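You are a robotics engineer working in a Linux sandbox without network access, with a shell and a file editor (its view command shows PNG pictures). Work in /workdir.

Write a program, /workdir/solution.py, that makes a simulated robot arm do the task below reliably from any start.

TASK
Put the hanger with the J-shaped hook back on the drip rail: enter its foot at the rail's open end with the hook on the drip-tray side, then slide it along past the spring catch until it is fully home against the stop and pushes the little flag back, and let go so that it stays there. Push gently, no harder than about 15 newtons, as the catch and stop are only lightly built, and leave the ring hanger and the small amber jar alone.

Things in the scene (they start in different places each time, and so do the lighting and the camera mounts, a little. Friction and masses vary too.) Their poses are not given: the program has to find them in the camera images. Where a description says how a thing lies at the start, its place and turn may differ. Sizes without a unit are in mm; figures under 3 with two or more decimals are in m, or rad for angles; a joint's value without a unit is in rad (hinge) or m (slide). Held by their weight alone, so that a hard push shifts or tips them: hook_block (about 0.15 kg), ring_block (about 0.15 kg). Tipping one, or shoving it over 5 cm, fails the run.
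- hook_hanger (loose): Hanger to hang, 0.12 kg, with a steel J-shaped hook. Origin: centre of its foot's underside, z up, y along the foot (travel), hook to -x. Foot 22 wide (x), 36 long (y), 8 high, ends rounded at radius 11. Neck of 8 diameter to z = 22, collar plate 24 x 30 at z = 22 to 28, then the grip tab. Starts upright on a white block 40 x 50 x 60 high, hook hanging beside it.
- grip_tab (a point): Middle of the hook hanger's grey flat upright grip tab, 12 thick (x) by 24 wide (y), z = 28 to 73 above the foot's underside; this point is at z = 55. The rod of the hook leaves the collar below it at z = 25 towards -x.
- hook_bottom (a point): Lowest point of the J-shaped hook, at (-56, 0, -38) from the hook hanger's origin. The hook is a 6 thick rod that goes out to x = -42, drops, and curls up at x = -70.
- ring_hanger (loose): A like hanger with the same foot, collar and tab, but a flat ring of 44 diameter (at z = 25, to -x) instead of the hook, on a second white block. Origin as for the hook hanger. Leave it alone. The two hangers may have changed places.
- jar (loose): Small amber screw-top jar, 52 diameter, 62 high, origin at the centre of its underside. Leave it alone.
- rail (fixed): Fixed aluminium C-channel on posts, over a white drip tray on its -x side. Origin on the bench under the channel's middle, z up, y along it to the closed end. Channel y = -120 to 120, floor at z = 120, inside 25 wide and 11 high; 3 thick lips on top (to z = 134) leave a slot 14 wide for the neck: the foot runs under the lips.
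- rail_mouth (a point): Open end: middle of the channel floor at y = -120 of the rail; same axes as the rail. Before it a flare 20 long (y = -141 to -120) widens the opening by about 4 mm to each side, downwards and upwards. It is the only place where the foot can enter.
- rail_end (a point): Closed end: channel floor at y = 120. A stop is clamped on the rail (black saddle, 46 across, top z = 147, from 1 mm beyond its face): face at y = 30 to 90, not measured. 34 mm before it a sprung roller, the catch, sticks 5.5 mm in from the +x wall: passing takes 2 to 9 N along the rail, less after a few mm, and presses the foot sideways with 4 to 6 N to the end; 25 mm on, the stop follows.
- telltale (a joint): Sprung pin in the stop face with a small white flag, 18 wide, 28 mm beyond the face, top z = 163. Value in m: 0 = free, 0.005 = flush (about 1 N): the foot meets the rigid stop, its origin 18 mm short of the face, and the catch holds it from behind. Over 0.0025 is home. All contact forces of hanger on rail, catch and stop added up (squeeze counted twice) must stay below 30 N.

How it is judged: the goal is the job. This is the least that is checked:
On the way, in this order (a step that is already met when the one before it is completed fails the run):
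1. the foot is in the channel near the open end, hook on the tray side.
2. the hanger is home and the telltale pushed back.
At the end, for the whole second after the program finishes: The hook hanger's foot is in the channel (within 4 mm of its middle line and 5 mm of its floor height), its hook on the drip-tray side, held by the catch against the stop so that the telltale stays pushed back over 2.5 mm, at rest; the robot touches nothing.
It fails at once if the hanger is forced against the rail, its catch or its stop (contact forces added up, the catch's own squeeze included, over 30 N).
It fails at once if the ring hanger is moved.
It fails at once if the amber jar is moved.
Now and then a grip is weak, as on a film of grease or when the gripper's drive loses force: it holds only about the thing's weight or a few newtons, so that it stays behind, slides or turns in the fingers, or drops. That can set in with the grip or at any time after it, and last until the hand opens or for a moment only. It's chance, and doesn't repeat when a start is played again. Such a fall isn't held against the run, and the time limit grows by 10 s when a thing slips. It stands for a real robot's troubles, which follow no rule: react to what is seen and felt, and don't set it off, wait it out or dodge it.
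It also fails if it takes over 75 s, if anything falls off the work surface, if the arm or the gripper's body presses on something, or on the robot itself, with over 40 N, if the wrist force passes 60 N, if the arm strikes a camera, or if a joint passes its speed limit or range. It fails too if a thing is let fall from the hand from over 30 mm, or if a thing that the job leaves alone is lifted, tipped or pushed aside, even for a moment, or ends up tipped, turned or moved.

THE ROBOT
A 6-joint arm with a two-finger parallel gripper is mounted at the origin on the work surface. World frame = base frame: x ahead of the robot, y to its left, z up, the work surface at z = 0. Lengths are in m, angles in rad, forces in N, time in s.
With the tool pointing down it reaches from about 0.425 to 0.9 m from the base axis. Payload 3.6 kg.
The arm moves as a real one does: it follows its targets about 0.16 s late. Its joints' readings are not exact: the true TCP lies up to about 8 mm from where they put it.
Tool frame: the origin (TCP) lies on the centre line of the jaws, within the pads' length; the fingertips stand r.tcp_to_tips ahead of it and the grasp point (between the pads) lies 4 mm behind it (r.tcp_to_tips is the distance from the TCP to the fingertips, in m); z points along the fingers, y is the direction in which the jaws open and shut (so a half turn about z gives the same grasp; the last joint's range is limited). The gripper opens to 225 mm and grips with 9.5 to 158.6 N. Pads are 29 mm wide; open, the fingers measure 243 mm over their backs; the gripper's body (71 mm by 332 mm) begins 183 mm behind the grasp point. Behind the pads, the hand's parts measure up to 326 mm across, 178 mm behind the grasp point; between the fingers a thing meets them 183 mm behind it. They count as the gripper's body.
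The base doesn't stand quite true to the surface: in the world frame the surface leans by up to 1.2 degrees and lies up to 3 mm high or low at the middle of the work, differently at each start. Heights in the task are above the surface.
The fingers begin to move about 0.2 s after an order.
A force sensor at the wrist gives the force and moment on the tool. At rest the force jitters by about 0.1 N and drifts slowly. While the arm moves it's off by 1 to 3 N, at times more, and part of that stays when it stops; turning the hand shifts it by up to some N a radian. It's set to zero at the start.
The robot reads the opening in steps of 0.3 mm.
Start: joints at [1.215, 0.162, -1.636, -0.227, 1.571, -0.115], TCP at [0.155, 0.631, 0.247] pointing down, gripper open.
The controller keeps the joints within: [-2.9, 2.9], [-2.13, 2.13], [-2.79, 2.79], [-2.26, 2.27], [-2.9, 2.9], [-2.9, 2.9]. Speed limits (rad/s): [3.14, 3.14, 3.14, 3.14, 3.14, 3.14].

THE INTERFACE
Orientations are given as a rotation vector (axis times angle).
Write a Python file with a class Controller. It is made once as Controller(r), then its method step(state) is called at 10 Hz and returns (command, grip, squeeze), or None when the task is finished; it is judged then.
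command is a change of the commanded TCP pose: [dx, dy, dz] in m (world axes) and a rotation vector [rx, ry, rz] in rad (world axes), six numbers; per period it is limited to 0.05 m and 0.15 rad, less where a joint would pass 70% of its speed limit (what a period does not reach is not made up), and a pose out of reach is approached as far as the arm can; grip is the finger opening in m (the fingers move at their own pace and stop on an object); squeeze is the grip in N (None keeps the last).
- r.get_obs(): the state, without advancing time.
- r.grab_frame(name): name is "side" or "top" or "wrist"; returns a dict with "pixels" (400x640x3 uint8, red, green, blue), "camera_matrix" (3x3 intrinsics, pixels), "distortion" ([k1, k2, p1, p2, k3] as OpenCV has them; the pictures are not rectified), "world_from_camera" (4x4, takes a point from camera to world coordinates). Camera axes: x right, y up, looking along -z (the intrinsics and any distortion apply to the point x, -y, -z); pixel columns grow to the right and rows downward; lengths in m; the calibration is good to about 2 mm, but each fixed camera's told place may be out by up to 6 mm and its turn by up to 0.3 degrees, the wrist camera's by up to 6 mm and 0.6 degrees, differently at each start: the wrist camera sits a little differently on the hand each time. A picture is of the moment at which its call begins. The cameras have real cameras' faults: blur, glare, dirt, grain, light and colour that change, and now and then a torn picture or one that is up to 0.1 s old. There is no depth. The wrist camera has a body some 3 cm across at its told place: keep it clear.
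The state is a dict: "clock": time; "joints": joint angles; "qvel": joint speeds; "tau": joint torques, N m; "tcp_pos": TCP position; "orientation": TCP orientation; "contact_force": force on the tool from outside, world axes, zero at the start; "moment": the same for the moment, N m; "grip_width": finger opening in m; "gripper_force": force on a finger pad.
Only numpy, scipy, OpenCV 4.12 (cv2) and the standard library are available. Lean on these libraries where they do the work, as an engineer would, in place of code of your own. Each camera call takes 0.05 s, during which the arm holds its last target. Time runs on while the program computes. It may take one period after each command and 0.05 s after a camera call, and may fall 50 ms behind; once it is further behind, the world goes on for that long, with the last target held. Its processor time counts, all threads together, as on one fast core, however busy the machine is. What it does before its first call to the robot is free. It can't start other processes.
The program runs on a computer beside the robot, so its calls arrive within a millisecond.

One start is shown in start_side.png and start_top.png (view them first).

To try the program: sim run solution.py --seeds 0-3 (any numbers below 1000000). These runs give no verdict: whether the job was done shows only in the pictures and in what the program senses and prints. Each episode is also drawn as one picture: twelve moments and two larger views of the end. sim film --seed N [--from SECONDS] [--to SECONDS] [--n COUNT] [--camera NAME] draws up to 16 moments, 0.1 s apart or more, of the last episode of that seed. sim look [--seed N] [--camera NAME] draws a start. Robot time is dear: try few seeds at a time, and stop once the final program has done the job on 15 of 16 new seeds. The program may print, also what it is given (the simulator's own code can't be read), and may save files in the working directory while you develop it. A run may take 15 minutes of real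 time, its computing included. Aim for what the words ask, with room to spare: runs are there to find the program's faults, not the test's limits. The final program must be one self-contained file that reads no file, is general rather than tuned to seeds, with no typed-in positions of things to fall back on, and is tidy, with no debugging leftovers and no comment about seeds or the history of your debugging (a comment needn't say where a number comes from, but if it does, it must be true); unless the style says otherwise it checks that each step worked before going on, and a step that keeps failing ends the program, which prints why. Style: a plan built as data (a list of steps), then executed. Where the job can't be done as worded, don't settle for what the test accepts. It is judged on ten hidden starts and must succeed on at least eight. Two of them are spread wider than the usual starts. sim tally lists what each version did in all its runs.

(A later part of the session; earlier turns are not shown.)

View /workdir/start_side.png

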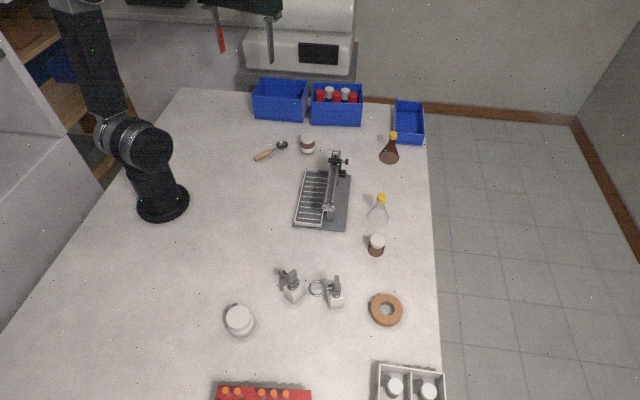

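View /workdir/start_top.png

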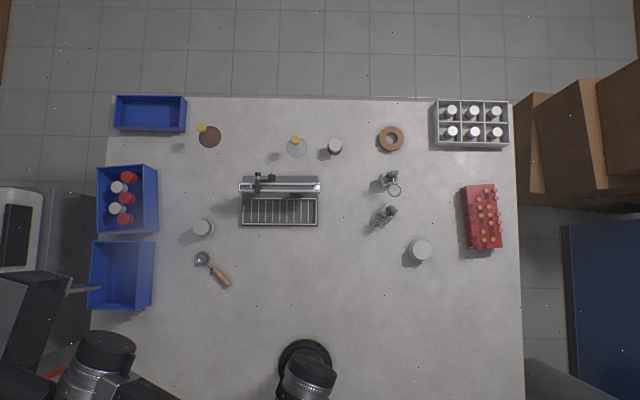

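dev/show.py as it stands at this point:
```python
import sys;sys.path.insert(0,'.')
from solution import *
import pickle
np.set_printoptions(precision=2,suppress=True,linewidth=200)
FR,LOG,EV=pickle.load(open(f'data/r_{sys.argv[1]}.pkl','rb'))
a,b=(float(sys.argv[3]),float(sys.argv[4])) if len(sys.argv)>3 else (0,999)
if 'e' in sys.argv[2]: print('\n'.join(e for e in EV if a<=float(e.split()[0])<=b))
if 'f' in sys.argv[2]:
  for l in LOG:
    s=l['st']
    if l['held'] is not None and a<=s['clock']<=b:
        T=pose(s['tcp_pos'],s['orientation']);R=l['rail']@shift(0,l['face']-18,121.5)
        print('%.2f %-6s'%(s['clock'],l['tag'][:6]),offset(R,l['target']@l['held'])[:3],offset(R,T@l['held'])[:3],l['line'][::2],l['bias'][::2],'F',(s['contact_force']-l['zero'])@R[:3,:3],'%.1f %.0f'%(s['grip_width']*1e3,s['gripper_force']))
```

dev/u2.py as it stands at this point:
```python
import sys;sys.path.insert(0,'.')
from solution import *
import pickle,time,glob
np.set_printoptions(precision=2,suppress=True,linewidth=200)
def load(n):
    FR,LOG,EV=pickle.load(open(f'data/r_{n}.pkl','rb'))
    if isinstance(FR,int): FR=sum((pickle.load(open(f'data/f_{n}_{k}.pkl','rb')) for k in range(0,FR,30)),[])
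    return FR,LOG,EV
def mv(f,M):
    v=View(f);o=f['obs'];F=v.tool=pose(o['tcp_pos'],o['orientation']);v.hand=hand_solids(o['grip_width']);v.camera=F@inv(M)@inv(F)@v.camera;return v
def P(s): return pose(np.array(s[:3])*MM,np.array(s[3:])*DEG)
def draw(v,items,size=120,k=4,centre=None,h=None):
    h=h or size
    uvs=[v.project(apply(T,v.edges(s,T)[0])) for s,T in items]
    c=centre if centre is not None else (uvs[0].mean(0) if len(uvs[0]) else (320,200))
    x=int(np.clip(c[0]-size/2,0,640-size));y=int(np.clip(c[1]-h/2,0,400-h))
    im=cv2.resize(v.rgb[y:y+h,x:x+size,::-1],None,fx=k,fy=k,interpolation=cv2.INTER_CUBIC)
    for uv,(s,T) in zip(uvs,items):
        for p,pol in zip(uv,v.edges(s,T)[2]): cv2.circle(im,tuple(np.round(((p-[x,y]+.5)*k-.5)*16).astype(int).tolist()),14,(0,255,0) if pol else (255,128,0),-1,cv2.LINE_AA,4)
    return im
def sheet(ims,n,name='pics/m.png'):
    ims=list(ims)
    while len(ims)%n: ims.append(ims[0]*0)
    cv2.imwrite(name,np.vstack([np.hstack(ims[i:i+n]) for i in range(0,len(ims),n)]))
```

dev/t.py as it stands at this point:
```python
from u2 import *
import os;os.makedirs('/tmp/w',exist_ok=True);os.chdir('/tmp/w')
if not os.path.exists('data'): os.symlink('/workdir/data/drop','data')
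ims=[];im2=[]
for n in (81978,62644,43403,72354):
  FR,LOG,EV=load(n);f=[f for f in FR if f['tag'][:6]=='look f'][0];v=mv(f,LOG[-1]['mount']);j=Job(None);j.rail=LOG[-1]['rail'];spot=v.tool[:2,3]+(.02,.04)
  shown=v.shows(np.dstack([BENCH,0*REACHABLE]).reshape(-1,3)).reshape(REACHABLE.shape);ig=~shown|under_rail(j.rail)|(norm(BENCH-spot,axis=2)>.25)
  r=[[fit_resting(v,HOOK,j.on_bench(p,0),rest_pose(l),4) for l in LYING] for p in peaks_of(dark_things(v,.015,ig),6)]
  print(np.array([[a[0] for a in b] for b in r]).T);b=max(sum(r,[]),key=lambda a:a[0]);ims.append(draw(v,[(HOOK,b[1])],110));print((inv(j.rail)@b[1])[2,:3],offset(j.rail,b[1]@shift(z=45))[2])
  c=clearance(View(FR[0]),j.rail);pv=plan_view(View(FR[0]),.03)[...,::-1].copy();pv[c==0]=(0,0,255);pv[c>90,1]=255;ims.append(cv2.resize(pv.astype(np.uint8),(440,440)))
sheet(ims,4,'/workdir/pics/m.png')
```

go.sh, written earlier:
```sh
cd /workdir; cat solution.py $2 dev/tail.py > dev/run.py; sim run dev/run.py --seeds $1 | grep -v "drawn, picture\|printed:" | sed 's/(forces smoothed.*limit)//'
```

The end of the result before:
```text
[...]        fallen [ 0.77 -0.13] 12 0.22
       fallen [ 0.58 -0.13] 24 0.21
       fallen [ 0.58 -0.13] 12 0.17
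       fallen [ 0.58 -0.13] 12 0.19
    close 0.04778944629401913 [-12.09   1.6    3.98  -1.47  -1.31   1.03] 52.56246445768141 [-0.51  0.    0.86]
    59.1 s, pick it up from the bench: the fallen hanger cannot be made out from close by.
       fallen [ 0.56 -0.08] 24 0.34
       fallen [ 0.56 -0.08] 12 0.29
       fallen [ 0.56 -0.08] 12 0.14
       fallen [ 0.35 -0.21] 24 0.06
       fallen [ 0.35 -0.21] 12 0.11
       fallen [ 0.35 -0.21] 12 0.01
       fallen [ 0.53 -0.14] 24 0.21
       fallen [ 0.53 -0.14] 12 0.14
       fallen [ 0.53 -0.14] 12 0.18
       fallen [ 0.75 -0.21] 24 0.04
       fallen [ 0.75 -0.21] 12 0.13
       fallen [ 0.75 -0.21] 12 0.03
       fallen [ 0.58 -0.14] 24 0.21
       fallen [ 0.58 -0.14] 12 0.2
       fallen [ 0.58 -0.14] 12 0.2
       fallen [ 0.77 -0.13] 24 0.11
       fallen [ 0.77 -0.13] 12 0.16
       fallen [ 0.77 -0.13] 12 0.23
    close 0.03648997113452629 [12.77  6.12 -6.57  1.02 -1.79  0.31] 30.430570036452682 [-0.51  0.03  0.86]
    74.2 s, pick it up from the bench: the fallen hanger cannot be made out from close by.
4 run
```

```bash
cd /workdir; sim film --seed 4 --from 16 --to 46 --n 16; python3 dev/show.py 43403 e 34 47 | grep -v "look for" | cut -c1-130 | awk '/measure/ || $NF>0.5'; cat > dev/t.py <<'E'
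from u2 import *
FR,LOG,EV=load(43403)
ims=[f['pixels'][...,::-1] for f in FR if 34<f['obs']['clock']<41 and f['tag'][:4] in('find','meas')][:3]
ims=[cv2.resize(i[60:300,160:480],None,fx=2,fy=2) for i in ims]
sheet(ims,3)
for n in (81978,62644):
  FR,LOG,EV=load(n)
  for l in [l for l in LOG if l['tag'][:4] in('pick','stan')][::7]: s=l['st'];print('%.1f'%s['clock'],s['tcp_pos']*1e3,s['joints'],s['contact_force'])
E
python3 dev/t.py
```

View /workdir/pics/m.png

```text
picture: /workdir/pics/part_1_4.png
40.1 measure the hanger     ['HOOK'] [ 566.26 -211.9    42.23   -0.62   -2.04  108.36] d=[ 0.25 -1.15 -0.05 -1.19 -0.47 -1.39] 0.2
21.1 [527.27 -66.99 270.1 ] [-0.27 -0.13 -1.86 -0.16  1.57 -1.84] [0.15 0.25 0.25]
21.8 [535.69 -59.04 262.38] [-0.22 -0.07 -1.81 -0.13  1.53 -1.45] [-0.15  0.23  0.77]
22.5 [554.51 -37.68 235.8 ] [-0.16  0.1  -1.64  0.01  1.51 -0.65] [-0.42 -0.34  0.53]
23.2 [570.62 -14.95 213.19] [-0.16  0.22 -1.51  0.1   1.57 -0.02] [ 0.35 -0.14  0.2 ]
23.9 [573.13  -9.56 205.34] [-0.16  0.24 -1.5   0.11  1.6   0.09] [-0.63 -0.04  0.34]
24.7 [644.    18.37 156.51] [-0.11  0.43 -1.37  0.06  1.61  0.14] [ 1.21  1.18 -1.4 ]
25.4 [652.02  21.94 155.2 ] [-0.11  0.45 -1.36  0.05  1.61  0.14] [-1.07  0.27  0.41]
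26.1 [650.44  22.14 130.2 ] [-0.11  0.46 -1.41 -0.02  1.61  0.13] [-0.62  0.01  0.26]
26.8 [649.6   22.49  90.72] [-0.11  0.49 -1.48 -0.12  1.61  0.12] [-0.85 -0.18  0.37]
27.5 [649.01  22.02  57.87] [-0.11  0.52 -1.53 -0.2   1.61  0.1 ] [-0.58 -0.15  0.45]
28.2 [648.96  21.5   49.91] [-0.11  0.53 -1.54 -0.22  1.61  0.1 ] [-0.55  0.5   0.52]
28.9 [648.87  21.51  42.33] [-0.11  0.54 -1.55 -0.24  1.61  0.1 ] [-0.63  0.11  0.21]
29.6 [648.95  21.66  42.15] [-0.11  0.54 -1.56 -0.24  1.61  0.1 ] [-0.6   0.23  0.05]
30.3 [647.45  21.84 163.31] [-0.11  0.44 -1.34  0.09  1.61  0.1 ] [-0.05  0.34  0.09]
31.0 [648.55 -18.9  223.32] [-0.16  0.35 -1.34  0.1   1.6  -0.02] [-0.19  0.98 -1.87]
31.7 [ 641.77 -205.87  232.05] [-0.48  0.16 -1.76 -0.44  1.67 -0.6 ] [-1.79 -1.27 -0.6 ]
32.4 [ 639.04 -267.29  217.25] [-0.61  0.17 -1.88 -0.65  1.76 -0.81] [-0.99  0.5  -0.61]
33.1 [ 637.14 -266.39  120.53] [-0.61  0.31 -2.04 -0.94  1.76 -0.81] [-1.16 -0.04 -2.63]
33.8 [ 636.92 -266.16  112.57] [-0.61  0.32 -2.05 -0.96  1.76 -0.81] [-0.51  0.09 -1.09]
34.5 [ 638.47 -266.92  103.13] [-0.61  0.34 -2.06 -1.    1.76 -0.81] [-2.62  1.08 12.3 ]
18.3 [ 576.92 -197.67  270.05] [-0.45  0.06 -1.68 -0.17  1.57 -2.02] [0.13 0.18 0.12]
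19.0 [ 573.89 -195.1   259.81] [-0.43  0.09 -1.65 -0.13  1.53 -1.69] [-0.34 -0.19 -0.12]
19.7 [ 568.53 -183.37  235.76] [-0.39  0.19 -1.54  0.01  1.49 -0.94] [-0.27  0.61  0.11]
20.4 [ 563.61 -170.7   213.01] [-0.4   0.28 -1.43  0.14  1.53 -0.28] [-0.06 -0.03  0.59]
21.1 [ 562.47 -165.71  205.59] [-0.41  0.3  -1.41  0.17  1.57 -0.07] [-0.24  0.04  0.1 ]
21.9 [ 610.11 -151.4   173.09] [-0.37  0.42 -1.34  0.13  1.58 -0.02] [ 1.2  -0.78  0.69]
22.6 [ 642.39 -140.75  155.22] [-0.34  0.49 -1.29  0.11  1.59  0.  ] [-0.45 -0.28  0.44]
23.3 [ 643.07 -140.57  138.84] [-0.34  0.49 -1.33  0.05  1.59  0.  ] [-0.12 -0.18  0.64]
24.0 [ 642.97 -139.71   99.79] [-0.34  0.51 -1.42 -0.07  1.59 -0.  ] [-0.21  0.46  0.15]
24.7 [ 642.79 -141.39   63.17] [-0.34  0.54 -1.5  -0.18  1.59 -0.01] [-0.38 -0.14  0.01]
25.4 [ 642.9  -141.51   51.33] [-0.34  0.55 -1.52 -0.22  1.59 -0.01] [-0.31 -0.01  0.28]
26.1 [ 642.8  -141.46   44.07] [-0.34  0.56 -1.53 -0.23  1.59 -0.01] [-0.42 -0.22  0.11]
26.8 [ 642.9  -141.42   43.32] [-0.34  0.56 -1.53 -0.23  1.59 -0.01] [-0.34 -0.53  0.27]
27.5 [ 641.04 -140.74  138.73] [-0.34  0.47 -1.36  0.02  1.59 -0.01] [-0.36 -0.01 -1.07]
28.2 [ 643.41 -158.34  222.39] [-0.37  0.34 -1.36  0.04  1.6  -0.11] [ 1.67  0.64 -1.19]
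28.9 [ 641.44 -221.81  229.16] [-0.53  0.11 -1.94 -0.68  1.73 -0.54] [-0.9  -0.43 -1.14]
29.6 [ 641.22 -221.3   136.76] [-0.53  0.25 -2.11 -1.    1.73 -0.55] [ 0.06 -0.6  -2.31]
30.3 [ 640.48 -218.87  112.28] [-0.53  0.3  -2.13 -1.07  1.73 -0.55] [-0.27 -0.15 -0.87]
31.0 [ 641.48 -218.79  102.62] [-0.53  0.32 -2.15 -1.11  1.73 -0.55] [-2.82  1.22 12.53]
```

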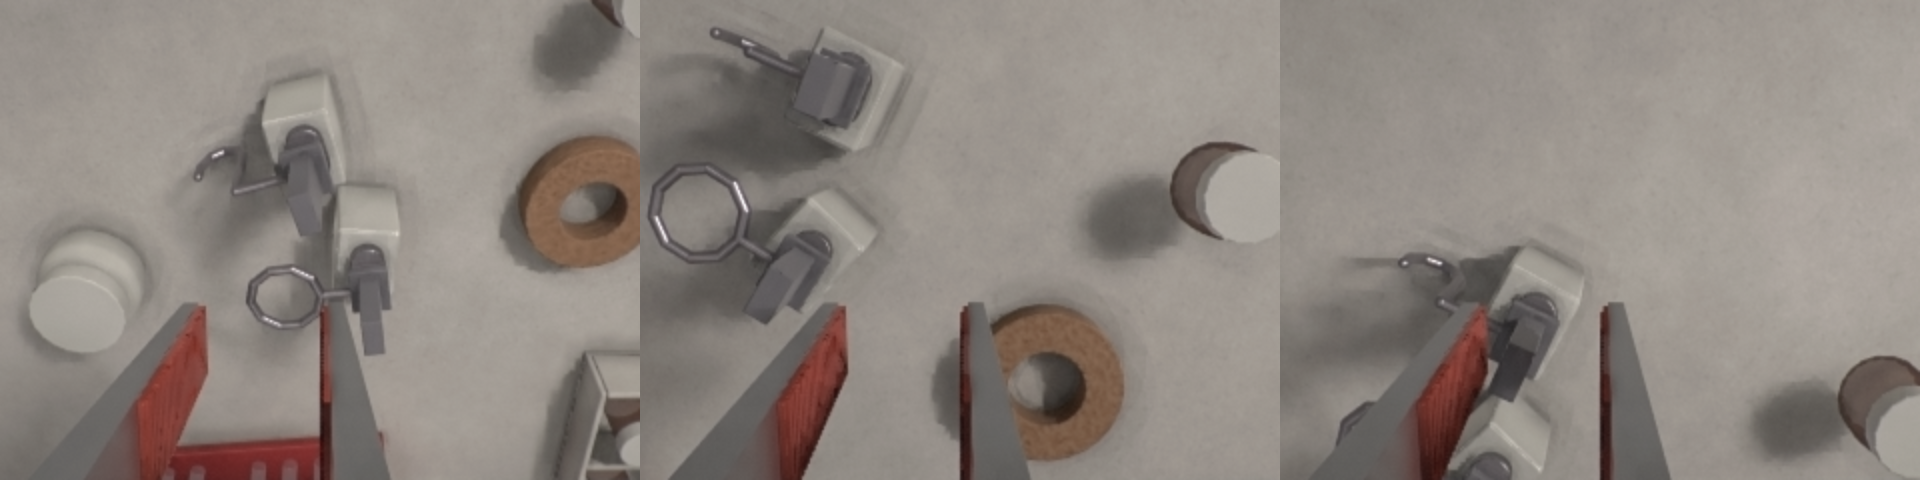

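```bash
cd /workdir && cat -n solution.py | sed -n 1,480p
```

```bash
cd /workdir && cat -n solution.py | sed -n '481,$p'
```

```bash
cd /workdir && cat dev/go.sh dev/tail.py dev/drop.py dev/u2.py dev/show.py; ls pics | head -80; sim tally
```

```text
     1	"""Put the J-hook hanger back on the drip rail.
     2	
     3	The fixed cameras say roughly where things are. The wrist camera, calibrated against the
     4	gripper's own pads, then measures them by fitting edge models. The foot is slid home under
     5	force control. PLAN, at the end of the file, lists the steps and where each falls back to.
     6	"""
     7	import collections
     8	import functools
     9	import itertools
    10	
    11	import cv2
    12	import numpy as np
    13	from scipy.ndimage import distance_transform_edt, maximum_filter
    14	from scipy.optimize import least_squares
    15	from scipy.spatial.transform import Rotation
    16	
    17	cv2.setNumThreads(1)
    18	MM = 1e-3
    19	DEG = np.pi / 180
    20	X, Y, Z = np.eye(3)
    21	WORLD = np.eye(4)
    22	inv, norm = np.linalg.inv, np.linalg.norm
    23	
    24	# Lengths in mm.
    25	GRASP_HEIGHT = 42       # TCP over the foot's underside: the fingertips clear collar and rod
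    26	JAW_GAP = 44            # opening with which the tab is approached and left
    27	BLOCK_HEIGHT = 60
    28	FLOOR = 120             # of the channel
    29	FOOT_HEIGHT = 122       # underside of the foot as it travels between floor and lips
    30	BEFORE_MOUTH = -164     # y of the foot on the rail when its nose is just clear of the flare,
    31	OVER_TRAY = -135        # when the camera starts to see the hook against the tray,
    32	IN_CHANNEL = -108       # and when it can stand in the channel by itself
    33	CATCH = -56             # y of the foot from the stop's face when it is about to meet the roller,
    34	PAST_RAMP = -38         # when the roller has been pushed aside,
    35	HOME = -18              # and when it is home
    36	
    37	# Forces in N.
    38	SQUEEZE = 90
    39	PUSH_LIMIT = 13
    40	HOME_PUSH = 2.5         # on top of the drag, tells that the stop is reached
    41	TOUCH = 2.3             # tells a touch on the channel's floor, lips or walls
    42	CATCH_FORCE = 6
    43	WEIGHT = 1.2
    44	
    45	
    46	# ---------------------------------------------------------------- poses (4x4, in m)
    47	
    48	def pose(p=(0, 0, 0), rotvec=(0, 0, 0)):
    49	    T = np.eye(4)
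    50	    T[:3, :3] = cv2.Rodrigues(np.array(rotvec, float))[0]
    51	    T[:3, 3] = p
    52	    return T
    53	
    54	
    55	def shift(x=0, y=0, z=0):
    56	    """A translation given in mm."""
    57	    return pose(np.array([x, y, z]) * MM)
    58	
    59	
    60	def turn(axis, degrees):
    61	    return pose(rotvec=axis * degrees * DEG)
    62	
    63	
    64	def apply(T, points):
    65	    return points @ T[:3, :3].T + T[:3, 3]
    66	
    67	
    68	def rotvec(T):
    69	    return Rotation.from_matrix(T[:3, :3]).as_rotvec()
    70	
    71	
    72	def offset(A, B):
    73	    """B as seen from A: mm along and degrees about A's axes."""
    74	    T = inv(A) @ B
    75	    return np.r_[T[:3, 3] / MM, rotvec(T) / DEG]
    76	
    77	
    78	def unit(v):
    79	    return v / (norm(v, axis=-1, keepdims=True) + 1e-12)
    80	
    81	
    82	def grid(reach, step, axes=(X, Y)):
    83	    """Displacements (m) of up to reach (mm) either way along each of the axes."""
    84	    ticks = np.arange(-reach, reach + step / 2, step) * MM
    85	    return np.array(list(itertools.product(ticks, repeat=len(axes)))) @ np.array(axes)
    86	
    87	
    88	# The tool pointing down a frame's z, jaws along its x, wrist camera on its +y side.
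    89	DOWN = turn(unit(X + Y), 180)
    90	
    91	
    92	# ---------------------------------------------------------------- edge models (built in mm)
    93	
    94	def hidden(points, eye, boxes):
    95	    """Which points cannot be seen from the eye because of the axis-aligned boxes."""
    96	    ray = (eye - points)[:, None] + 1e-12
    97	    a = (boxes[:, 0] + 0.2 * MM - points[:, None]) / ray
    98	    b = (boxes[:, 1] - 0.2 * MM - points[:, None]) / ray
    99	    enter, leave = np.minimum(a, b).max(2), np.maximum(a, b).min(2)
   100	    return ((enter < leave) & (leave > 0) & (enter < 1)).any(1)
   101	
   102	
   103	class Shape:
   104	    """Sample points on a thing's edges, and the solid boxes that can hide them."""
   105	
   106	    def __init__(self, spacing):
   107	        self.spacing = spacing
   108	        self.rows = np.zeros((0, 16))
   109	        self.solids = np.zeros((0, 2, 3))
   110	
   111	    def edge(self, a, b, bright=(0, 0, 0), radius=0, faces=((0, 0, 0), (0, 0, 0))):
   112	        a, b = np.array(a, float), np.array(b, float)
   113	        n = max(1, round(norm(b - a) / self.spacing))
   114	        points = a + (np.arange(n)[:, None] + 0.5) / n * (b - a)
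   115	        rest = np.r_[unit(b - a), bright, radius * MM, np.ravel(faces)]
   116	        self.rows = np.vstack([self.rows, np.c_[points * MM, np.tile(rest, (n, 1))]])
   117	
   118	    def solid(self, lo, hi):
   119	        self.solids = np.vstack([self.solids, np.sort([[lo, hi]], axis=1) * MM])
   120	
   121	    def dark_box(self, lo, hi):
   122	        self.solid(lo, hi)
   123	        for i, j, k in ((0, 1, 2), (1, 2, 0), (2, 0, 1)):
   124	            for sj, sk in itertools.product((-1, 1), repeat=2):
   125	                a = np.array(lo, float)
   126	                a[j], a[k] = (hi if sj > 0 else lo)[j], (hi if sk > 0 else lo)[k]
   127	                b = a.copy()
   128	                b[i] = hi[i]
   129	                self.edge(a, b, faces=(sj * np.eye(3)[j], sk * np.eye(3)[k]))
   130	
   131	    def dark_rod(self, points, radius):
   132	        for a, b in zip(points[:-1], points[1:]):
   133	            self.edge(a, b, radius=radius)
   134	            self.edge(b, a, radius=radius)
   135	
   136	    def bright_strip(self, a, b, width):
   137	        side = unit(np.cross(np.subtract(b, a), Z))
   138	        for s in (side, -side):
   139	            self.edge(a + s * width / 2, b + s * width / 2, bright=-s)
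   140	
   141	    def seen_from(self, eye):
   142	        """Visible samples: points, tangents, and whether it is known which side is brighter
   143	        (if so, the tangent runs with the brighter side on its right in the picture)."""
   144	        points, tangents, bright, radius, one, two = np.split(self.rows, [3, 6, 9, 10, 13], axis=1)
   145	        sight = unit(points - eye)
   146	        right = unit(np.cross(sight, tangents))
   147	        points = points + radius * right
   148	        sees_one, sees_two = (one * sight).sum(1) < 0, (two * sight).sum(1) < 0
   149	        outline = (sees_one != sees_two) & ~hidden(points + sight, points, self.solids)
   150	        bright = bright + (radius > 0) * right + outline[:, None] * (one + two)
   151	        side = np.sign((bright * right).sum(1))
   152	        keep = (sees_one | sees_two | ~one.any(1)) & ~hidden(points, eye, self.solids)
   153	        foreshortening = norm(np.cross(sight, tangents), axis=1)
   154	        keep &= foreshortening > np.maximum(np.arange(len(points)) * 0.618 % 1, 0.15)  # even spacing in the picture
   155	        return points[keep], np.where(side[:, None] < 0, -tangents, tangents)[keep], side[keep] != 0
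   156	
   157	
   158	def hanger_shape(rod, radius):
   159	    s = Shape(spacing=3)
   160	    s.dark_box((-6, -12, 28), (6, 12, 73))
   161	    s.dark_box((-12, -15, 22), (12, 15, 28))
   162	    s.solid((-10, -17, 0), (10, 17, 8))
   163	    s.dark_rod([(-12, 0, 25)] + rod, radius)
   164	    return s
   165	
   166	
   167	def hook_shape():
   168	    bend = [(-56 + 14 * np.cos(a), 0, -20.3 - 14 * np.sin(a)) for a in np.linspace(0, np.pi, 7)]
   169	    return hanger_shape([(-42, 0, 25)] + bend + [(-70, 0, -7)], 3)
   170	
   171	
   172	def hook_in_rail_shape():
   173	    """Only the edges that tell its place along the rail and that the tray's ribs do not mimic."""
   174	    s = hook_shape()
   175	    crosswise, on_rod = np.abs(s.rows[:, 3]), s.rows[:, 9] > 0
   176	    s.rows = s.rows[np.where(on_rod, crosswise < 0.8, crosswise > 0.5)]
   177	    return s
   178	
   179	
   180	def ring_shape():
   181	    return hanger_shape([(-52 + 22 * np.cos(a), 22 * np.sin(a), 25) for a in np.linspace(0, 2 * np.pi, 11)], 2.5)
   182	
   183	
   184	def rail_shape():
   185	    """Channel, base plate, and the tray's rim and ribs; what the stop may cover is left out."""
   186	    s = Shape(spacing=6)
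   187	    s.solid((-15.5, -120, 117), (15.5, 120, 120))
   188	    s.solid((-20, -141, 113), (20, -120, 116))
   189	    s.solid((-115, -129, 5), (-111, 129, 26))
   190	    s.solid((-24, 30, 115), (50, 120, 147))
   191	    s.solid((16, -20, 115), (45, 30, 140))
   192	    s.solid((-15, -105, 5), (15, -65, 117))
   193	    for k in (-1, 1):
   194	        s.solid((k * 7, -120, 131), (k * 15.5, 120, 134))
   195	        s.solid((k * 8.5, -141, 134), (k * 19, -120, 136))
   196	        s.edge((k * 7, -118, 134), (k * 7, 26, 134), bright=k * X)
   197	        s.edge((k * 15.5, -118, 134), (k * 15.5, -22 if k > 0 else 26, 134), bright=-k * X)
   198	        s.edge((k * 8.1, -139, 137.6), (k * 8.1, -122, 134.4), bright=k * X)
   199	        s.edge((0, -141, 116.4), (k * 7, -141, 116.4), bright=-Y)
   200	        s.edge((-10, k * 135.6, 4.5), (54, k * 135.6, 4.5), bright=k * Y)
   201	        s.bright_strip((-110, k * 127, 26.4), (-22, k * 127, 26.4), 4.7)
   202	    s.edge((60.3, -130, 4.5), (60.3, 130, 4.5), bright=X)
   203	    s.bright_strip((-112.6, -126, 26.4), (-112.6, 126, 26.4), 4.7)
   204	    for y in -99 + 24.8 * np.arange(9):
   205	        s.bright_strip((-100, y, 15), (-28, y, 15), 4.6)
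   206	    return s
   207	
   208	
   209	def stop_shape(saddle=True, flag=True):
   210	    """In the rail's axes, with y counted from the stop's face and the telltale free."""
   211	    s = Shape(spacing=1.5)
   212	    if saddle:
   213	        s.dark_box((-22.7, 1, 134), (22.7, 16.8, 147))
   214	    if flag:
   215	        s.bright_strip((-9, 28.1, 163), (9, 28.1, 163), 4.5)
   216	    return s
   217	
   218	
   219	def hand_shape(opening):
   220	    """The outlines of the two pads and the edge of the gripper's body, in the tool frame."""
   221	    s = Shape(spacing=4)
   222	    for k, far, root, tip in ((-1, -13.4, -95.4, 6.6), (1, -12.7, -94.6, 5.4)):
   223	        face = k * opening / MM / 2
   224	        back = face + k * 2.4
   225	        s.edge((far, face, -88), (far, face, 4), bright=-X)
   226	        s.edge((-10, face, tip), (10, face, tip), bright=Z)
   227	        s.edge((14.5, back, -88), (14.5, back, 4), bright=X)
   228	        s.edge((-10, back, root), (10, back, root), bright=-Z)
   229	    s.edge((34.5, -30, -194.9), (34.5, 80, -194.9), bright=X)
   230	    return s
   231	
   232	
   233	def hand_solids(opening):
   234	    y = opening / MM / 2
   235	    return MM * np.array([[(-16, y, -190), (16, y + 13, 9)], [(-16, -y - 13, -190), (16, -y, 9)],
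   236	                          [(-45, -170, -260), (45, 170, -180)]])
   237	
   238	
   239	HOOK, HOOK_IN_RAIL, RING, RAIL = hook_shape(), hook_in_rail_shape(), ring_shape(), rail_shape()
   240	STOP, SADDLE, FLAG = stop_shape(), stop_shape(flag=False), stop_shape(saddle=False)
   241	
   242	
   243	# ---------------------------------------------------------------- pictures and model fitting
   244	
   245	@functools.lru_cache
   246	def undistort_maps(matrix, distortion, size):
   247	    K = np.reshape(matrix, (3, 3))
   248	    return cv2.initUndistortRectifyMap(K, np.array(distortion), None, K, size, cv2.CV_32FC1)
   249	
   250	
   251	class View:
   252	    """An undistorted picture with its camera's pose (x right, y down, z ahead). For a wrist
   253	    picture, tool is the hand's pose and hand lists the boxes with which it blocks the view."""
   254	
   255	    def __init__(self, frame, channel_weights=(1 / 3, 1 / 3, 1 / 3)):
   256	        self.K = frame["camera_matrix"]
   257	        maps = undistort_maps(tuple(self.K.ravel()), tuple(frame["distortion"]), frame["pixels"].shape[1::-1])
   258	        self.rgb = cv2.remap(frame["pixels"], *maps, cv2.INTER_CUBIC, borderMode=cv2.BORDER_REPLICATE)
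   259	        self.camera = frame["world_from_camera"] @ np.diag([1, -1, -1, 1])
   260	        self.tool, self.hand = WORLD, np.zeros((0, 2, 3))
   261	        grey = cv2.transform(self.rgb.astype(np.float32), np.array([channel_weights]))
   262	        grey = np.log(cv2.GaussianBlur(grey, (0, 0), 0.7) + 30)
   263	        self.gx = cv2.Sobel(grey, cv2.CV_32F, 1, 0, scale=1 / 8)
   264	        self.gy = cv2.Sobel(grey, cv2.CV_32F, 0, 1, scale=1 / 8)
   265	
   266	    def project(self, points):
   267	        p = apply(inv(self.camera), points)
   268	        return p[..., :2] / p[..., 2:] * self.K.diagonal()[:2] + self.K[:2, 2]
   269	
   270	    def shows(self, points):
   271	        uv, to_tool = self.project(points), inv(self.tool)
   272	        inside = ((uv > 6) & (uv < np.array(self.gx.shape[::-1]) - 7)).all(1)
   273	        return inside & ~hidden(apply(to_tool, points), apply(to_tool, self.camera[:3, 3]), self.hand)
   274	
   275	    def edges(self, shape, T):
   276	        """The samples of a shape at pose T that this picture shows: points, image normals, polarity."""
   277	        points, tangents, polar = shape.seen_from(apply(inv(T), self.camera[:3, 3]))
   278	        along = unit(self.project(apply(T, points + MM * tangents)) - self.project(apply(T, points)))
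   279	        keep = self.shows(apply(T, points))
   280	        return points[keep], np.c_[-along[:, 1], along[:, 0]][keep], polar[keep]
   281	
   282	    def slopes(self, uv, normals):
   283	        """The brightness slope along each sample's normal, and its full size; uv is (samples, places, 2)."""
   284	        uv, normals = uv.astype(np.float32), normals.astype(np.float32)
   285	        gx, gy = (cv2.remap(g, uv, None, cv2.INTER_LINEAR) for g in (self.gx, self.gy))
   286	        return gx * normals[:, :1] + gy * normals[:, 1:], cv2.magnitude(gx, gy)
   287	
   288	
   289	def search(views, shape, poses, moves, every=1):
   290	    """Try each pose with the small displacements; returns (score, moved pose) for each, best first.
   291	    A sample scores where the picture has an edge running its way, and loses where one crosses it."""
   292	    found = []
   293	    for T in poses:
   294	        scores = np.zeros(len(moves))
   295	        for view in views:
   296	            points, normals, polar = (a[::every] for a in view.edges(shape, T))
   297	            if len(points):
   298	                near = view.project(apply(T, points)[:, None] + np.vstack([0 * X, np.eye(3) * MM]))
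   299	                near = near.astype(np.float32)
   300	                uv = near[:, :1] + (moves / MM).astype(np.float32) @ (near[:, 1:] - near[:, :1])
   301	                slope, size = view.slopes(uv, normals)
   302	                agreement = (2 * slope * slope - size * size) / ((size + 1e-6) * (size + 0.02))
   303	                agreement[polar[:, None] & (slope < 0) & (agreement > 0)] *= 0.5
   304	                scores += np.where(polar, 1, 0.6) @ agreement / (len(points) + 20 / every) / len(views)
   305	        found.append((scores.max(), pose(moves[scores.argmax()]) @ T))
   306	    return sorted(found, key=lambda f: -f[0])
   307	
   308	
   309	Matches = collections.namedtuple("Matches", "points normals found merit polar")
   310	
   311	
   312	def match_edges(view, shape, T, reach):
   313	    """For each visible sample, the likeliest picture edge within reach (pixels) across it."""
   314	    points, normals, polar = view.edges(shape, T)
   315	    if not len(points):
   316	        return Matches(points, normals, normals, np.zeros(0), polar)
   317	    steps = np.arange(-reach - 0.5, reach + 0.6, 0.5)
   318	    uv = view.project(apply(T, points))
   319	    slope, size = view.slopes(uv[:, None] + steps[:, None] * normals[:, None], normals)
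   320	    slope = np.where(polar[:, None], slope, np.abs(slope))
   321	    before, at, after = slope[:, :-2], slope[:, 1:-1], slope[:, 2:]
   322	    peak = (at > before) & (at >= after) & (at > 0.75 * size[:, 1:-1]) & (at > 0.008)
   323	    merit = peak * at / (np.abs(at) + 0.04)
   324	    i = np.arange(len(points)), (merit * np.exp(-0.5 * (steps[1:-1] / reach) ** 2)).argmax(1)
   325	    bend = np.minimum(before[i] - 2 * at[i] + after[i], -1e-9)
   326	    across = steps[1:-1][i[1]] + np.clip(0.25 * (before[i] - after[i]) / bend, -0.25, 0.25)
   327	    return Matches(points, normals, uv + across[:, None] * normals, merit[i] * np.where(polar, 1, 0.5), polar)
   328	
   329	
   330	def fit(views, shape, start, sigma, expected=None, reaches=(3, 2, 1.5), on_tool=False):
   331	    """Refine a shape's pose (in the world, or on the tool) on the edges in the views. sigma is how
   332	    far (mm and degrees, own axes) it may lie from the expected pose, by default the start.
   333	    Returns the pose and the share of the model's outline that was found where it puts it."""
   334	    expected = start if expected is None else expected
   335	    frames = [view.tool if on_tool else WORLD for view in views]
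   336	    x = offset(expected, start) / sigma
   337	
   338	    def moved(x):
   339	        return expected @ pose(x[:3] * sigma[:3] * MM, x[3:] * sigma[3:] * DEG)
   340	
   341	    def misses(x):
   342	        T = moved(x)
   343	        return np.concatenate([((view.project(apply(frame @ T, m.points)) - m.found) * m.normals).sum(1)
   344	                               for view, frame, m in zip(views, frames, matches)])
   345	
   346	    for reach in reaches:
   347	        matches = [match_edges(view, shape, frame @ moved(x), reach) for view, frame in zip(views, frames)]
   348	        merit = np.concatenate([m.merit for m in matches])
   349	        if np.count_nonzero(merit) < 12:
   350	            return start, 0.0
   351	        weight = np.sqrt(merit / (1 + (misses(x) / (0.4 * reach)) ** 2))
   352	        x = x + least_squares(lambda d: np.r_[weight * misses(x + d), 0.5 * (x + d)], np.zeros(6),
   353	                              method="lm", ftol=1e-3).x
   354	    polar = np.concatenate([m.polar for m in matches])
   355	    return moved(x), np.sum(polar & (merit > 0) & (np.abs(misses(x)) < 1)) / max(polar.sum(), 20)
   356	
   357	
   358	def score(views, shape, T):
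   359	    return search(views, shape, [T], np.zeros((1, 3)))[0][0]
   360	
   361	
   362	def fit_resting(view, shape, near, rest=WORLD, tilt=0.5):
   363	    """A hanger within about 2 cm of the level pose near, at any turn, resting as rest says (by
   364	    default upright) to within tilt degrees: (score, pose)."""
   365	    found = []
   366	    poses = [near @ turn(Z, a) @ rest for a in range(0, 360, 6)]
   367	    for _, T in search([view], shape, poses, grid(24, 2), every=2)[:4]:
   368	        _, T = search([view], shape, [T @ inv(rest) @ turn(Z, a) @ rest for a in (-3, 0, 3)], grid(4, 1))[0]
   369	        up = np.abs(rest[2, :3]) > 0.7
   370	        T, _ = fit([view], shape, T, np.r_[np.where(up, 3, 10), np.where(up, 10, tilt)])
   371	        found.append((score([view], shape, T), T))
   372	    return max(found, key=lambda f: f[0])
   373	
   374	
   375	# The ways a fallen hanger comes to rest: its pose about the place on the bench under its tab, the
   376	# tool's pose on it for picking it up, the width so gripped, and any second grip needed to stand it up.
   377	Rest = collections.namedtuple("Rest", "pose grip width regrip")
   378	
   379	
   380	def on_its_side(side):
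   381	    """Lying on its +y (side = 1) or -y side: taken from straight above, which needs the least room,
   382	    then again leaning 30 degrees, so that leaning 60 the other way stands it up."""
   383	    return Rest(shift(z=14) @ turn(X, -94 * side) @ turn(Z, -5 * side) @ shift(z=-45),
   384	                shift(z=52) @ turn(X, 90 * side) @ DOWN @ shift(z=-4), 12,
   385	                shift(z=52) @ turn(X, 60 * side) @ DOWN @ shift(z=-8))
   386	
   387	
   388	PROPPED_ON_HOOK = Rest(shift(z=44) @ turn(Y, 31) @ shift(z=-45),
   389	                       shift(z=49) @ turn(Y, -15) @ turn(Z, -90) @ DOWN, 24, None)
   390	RESTS = [PROPPED_ON_HOOK, on_its_side(1), on_its_side(-1)]
   391	
   392	
   393	# ---------------------------------------------------------------- first look, from the fixed cameras
   394	
   395	CELL = 3 * MM
   396	BENCH = np.stack(np.meshgrid(np.arange(0.24, 1.0, CELL), np.arange(-0.66, 0.66, CELL), indexing="ij"), -1)
   397	REACHABLE = (norm(BENCH, axis=2) > 0.38) & (norm(BENCH, axis=2) < 0.88)
   398	
   399	
   400	def plan_view(view, height):
   401	    """The picture redrawn on the BENCH grid as if all it shows were at that height."""
   402	    uv = view.project(np.dstack([BENCH, np.full(REACHABLE.shape, height)])).astype(np.float32)
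   403	    return cv2.remap(view.rgb.astype(np.float32), uv, None, cv2.INTER_LINEAR, borderMode=cv2.BORDER_REPLICATE)
   404	
   405	
   406	def rough_rail(top):
   407	    """Match a drawing of the plate and tray at every turn, then try the edge model on the best
   408	    matches. Returns (score, pose)."""
   409	    half, middle = 64, -30
   410	    x, y = np.meshgrid(*[np.arange(-half, half + 1) * CELL / MM] * 2, indexing="ij")
   411	    x += middle
   412	    drawing = np.ones(x.shape, np.float32)
   413	    drawing[(x > -118) & (x < 60) & (np.abs(y) < 135)] = 0.35
   414	    tray = (x > -115) & (x < -18) & (np.abs(y) < 130)
   415	    drawing[tray & ((x < -110) | (np.abs(y) > 125) | (np.abs((y + 12.4) % 24.8 - 12.4) < 2))] = 1
   416	    drawing[(np.abs(x) < 22) & (np.abs(y) < 125)] = 0.65
   417	
   418	    def detail(a):
   419	        return cv2.GaussianBlur(a, (0, 0), 0.8) - 0.85 * cv2.GaussianBlur(a, (0, 0), 5)
   420	
   421	    image = detail(np.log(plan_view(top, 0.02).max(2) + 30))
   422	    image = cv2.copyMakeBorder(image, *[half] * 4, cv2.BORDER_REPLICATE)
   423	    found = []
   424	    for angle in range(0, 360, 4):
   425	        turned = cv2.warpAffine(drawing, cv2.getRotationMatrix2D((half, half), angle, 1), x.shape, borderValue=1)
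   426	        score = cv2.matchTemplate(image, detail(turned), cv2.TM_CCOEFF_NORMED) * REACHABLE
   427	        at = np.unravel_index(score.argmax(), score.shape)
   428	        found.append((score[at], pose([*BENCH[at], 0]) @ turn(Z, angle) @ shift(x=-middle)))
   429	    found.sort(key=lambda f: -f[0])
   430	    return search([top], RAIL, [T @ turn(Z, a) for _, T in found[:5] for a in (-1, 1)], grid(28, 2), every=3)[0]
   431	
   432	
   433	def dark_things(view, height, ignore):
   434	    """A map over BENCH, high where the picture shows a small dark grey thing with bare bench around it."""
   435	    rgb = cv2.GaussianBlur(plan_view(view, height), (0, 0), 1.3)
   436	    rgb = np.log(rgb / np.median(rgb[REACHABLE & ~ignore], axis=0) + 0.2)
   437	    colour = np.ptp(rgb - cv2.blur(rgb, (61, 61)), axis=2)
   438	    dark = cv2.morphologyEx(rgb.max(2), cv2.MORPH_BLACKHAT, np.ones((15, 15), np.uint8))
   439	    clutter = ((colour > 0.2) | (dark > 0.25)) & ~ignore
   440	    return np.maximum(dark - colour, 0) * (1 - cv2.blur(clutter.astype(np.float32), (45, 45))) ** 3 * ~ignore
   441	
   442	
   443	def under_rail(rail):
   444	    x, y, _ = apply(inv(rail), np.dstack([BENCH, 0 * REACHABLE])).transpose(2, 0, 1) / MM
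   445	    return (x > -125) & (x < 65) & (y > -150) & (y < 170)
   446	
   447	
   448	def clearance(top, rail):
   449	    """A map over BENCH of the distance (mm) to the nearest outline of anything."""
   450	    grey = np.log(cv2.medianBlur(plan_view(top, 0.03).mean(2), 5) + 30)
   451	    outline = np.hypot(*np.gradient(cv2.GaussianBlur(grey, (0, 0), 1))) > 0.03
   452	    return distance_transform_edt(~(outline | under_rail(rail))) * CELL / MM
   453	
   454	
   455	def peaks_of(vote, count):
   456	    peaks = (vote == maximum_filter(vote, 13)) & (vote > 0.02) & REACHABLE
   457	    return list(BENCH[peaks][np.argsort(-vote[peaks])[:count]])
   458	
   459	
   460	def hanger_spots(top, side, rail):
   461	    """Places, likeliest first, where both fixed cameras see something like a hanger's tab."""
   462	    ignore = under_rail(rail)
   463	    from_side = maximum_filter(dark_things(side, 0.1, ignore), 7)
   464	    return peaks_of(np.sqrt(dark_things(top, 0.1, ignore) * (from_side + 0.02)), 14)
   465	
   466	
   467	# ---------------------------------------------------------------- the arm
   468	
   469	class StepFailed(Exception):
   470	    """A step's check did not pass."""
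   471	
   472	
   473	class Dropped(StepFailed):
   474	    """The fingers have shut on nothing."""
   475	
   476	
   477	def require(condition, why):
   478	    if not condition:
   479	        raise StepFailed(why)
   480
```

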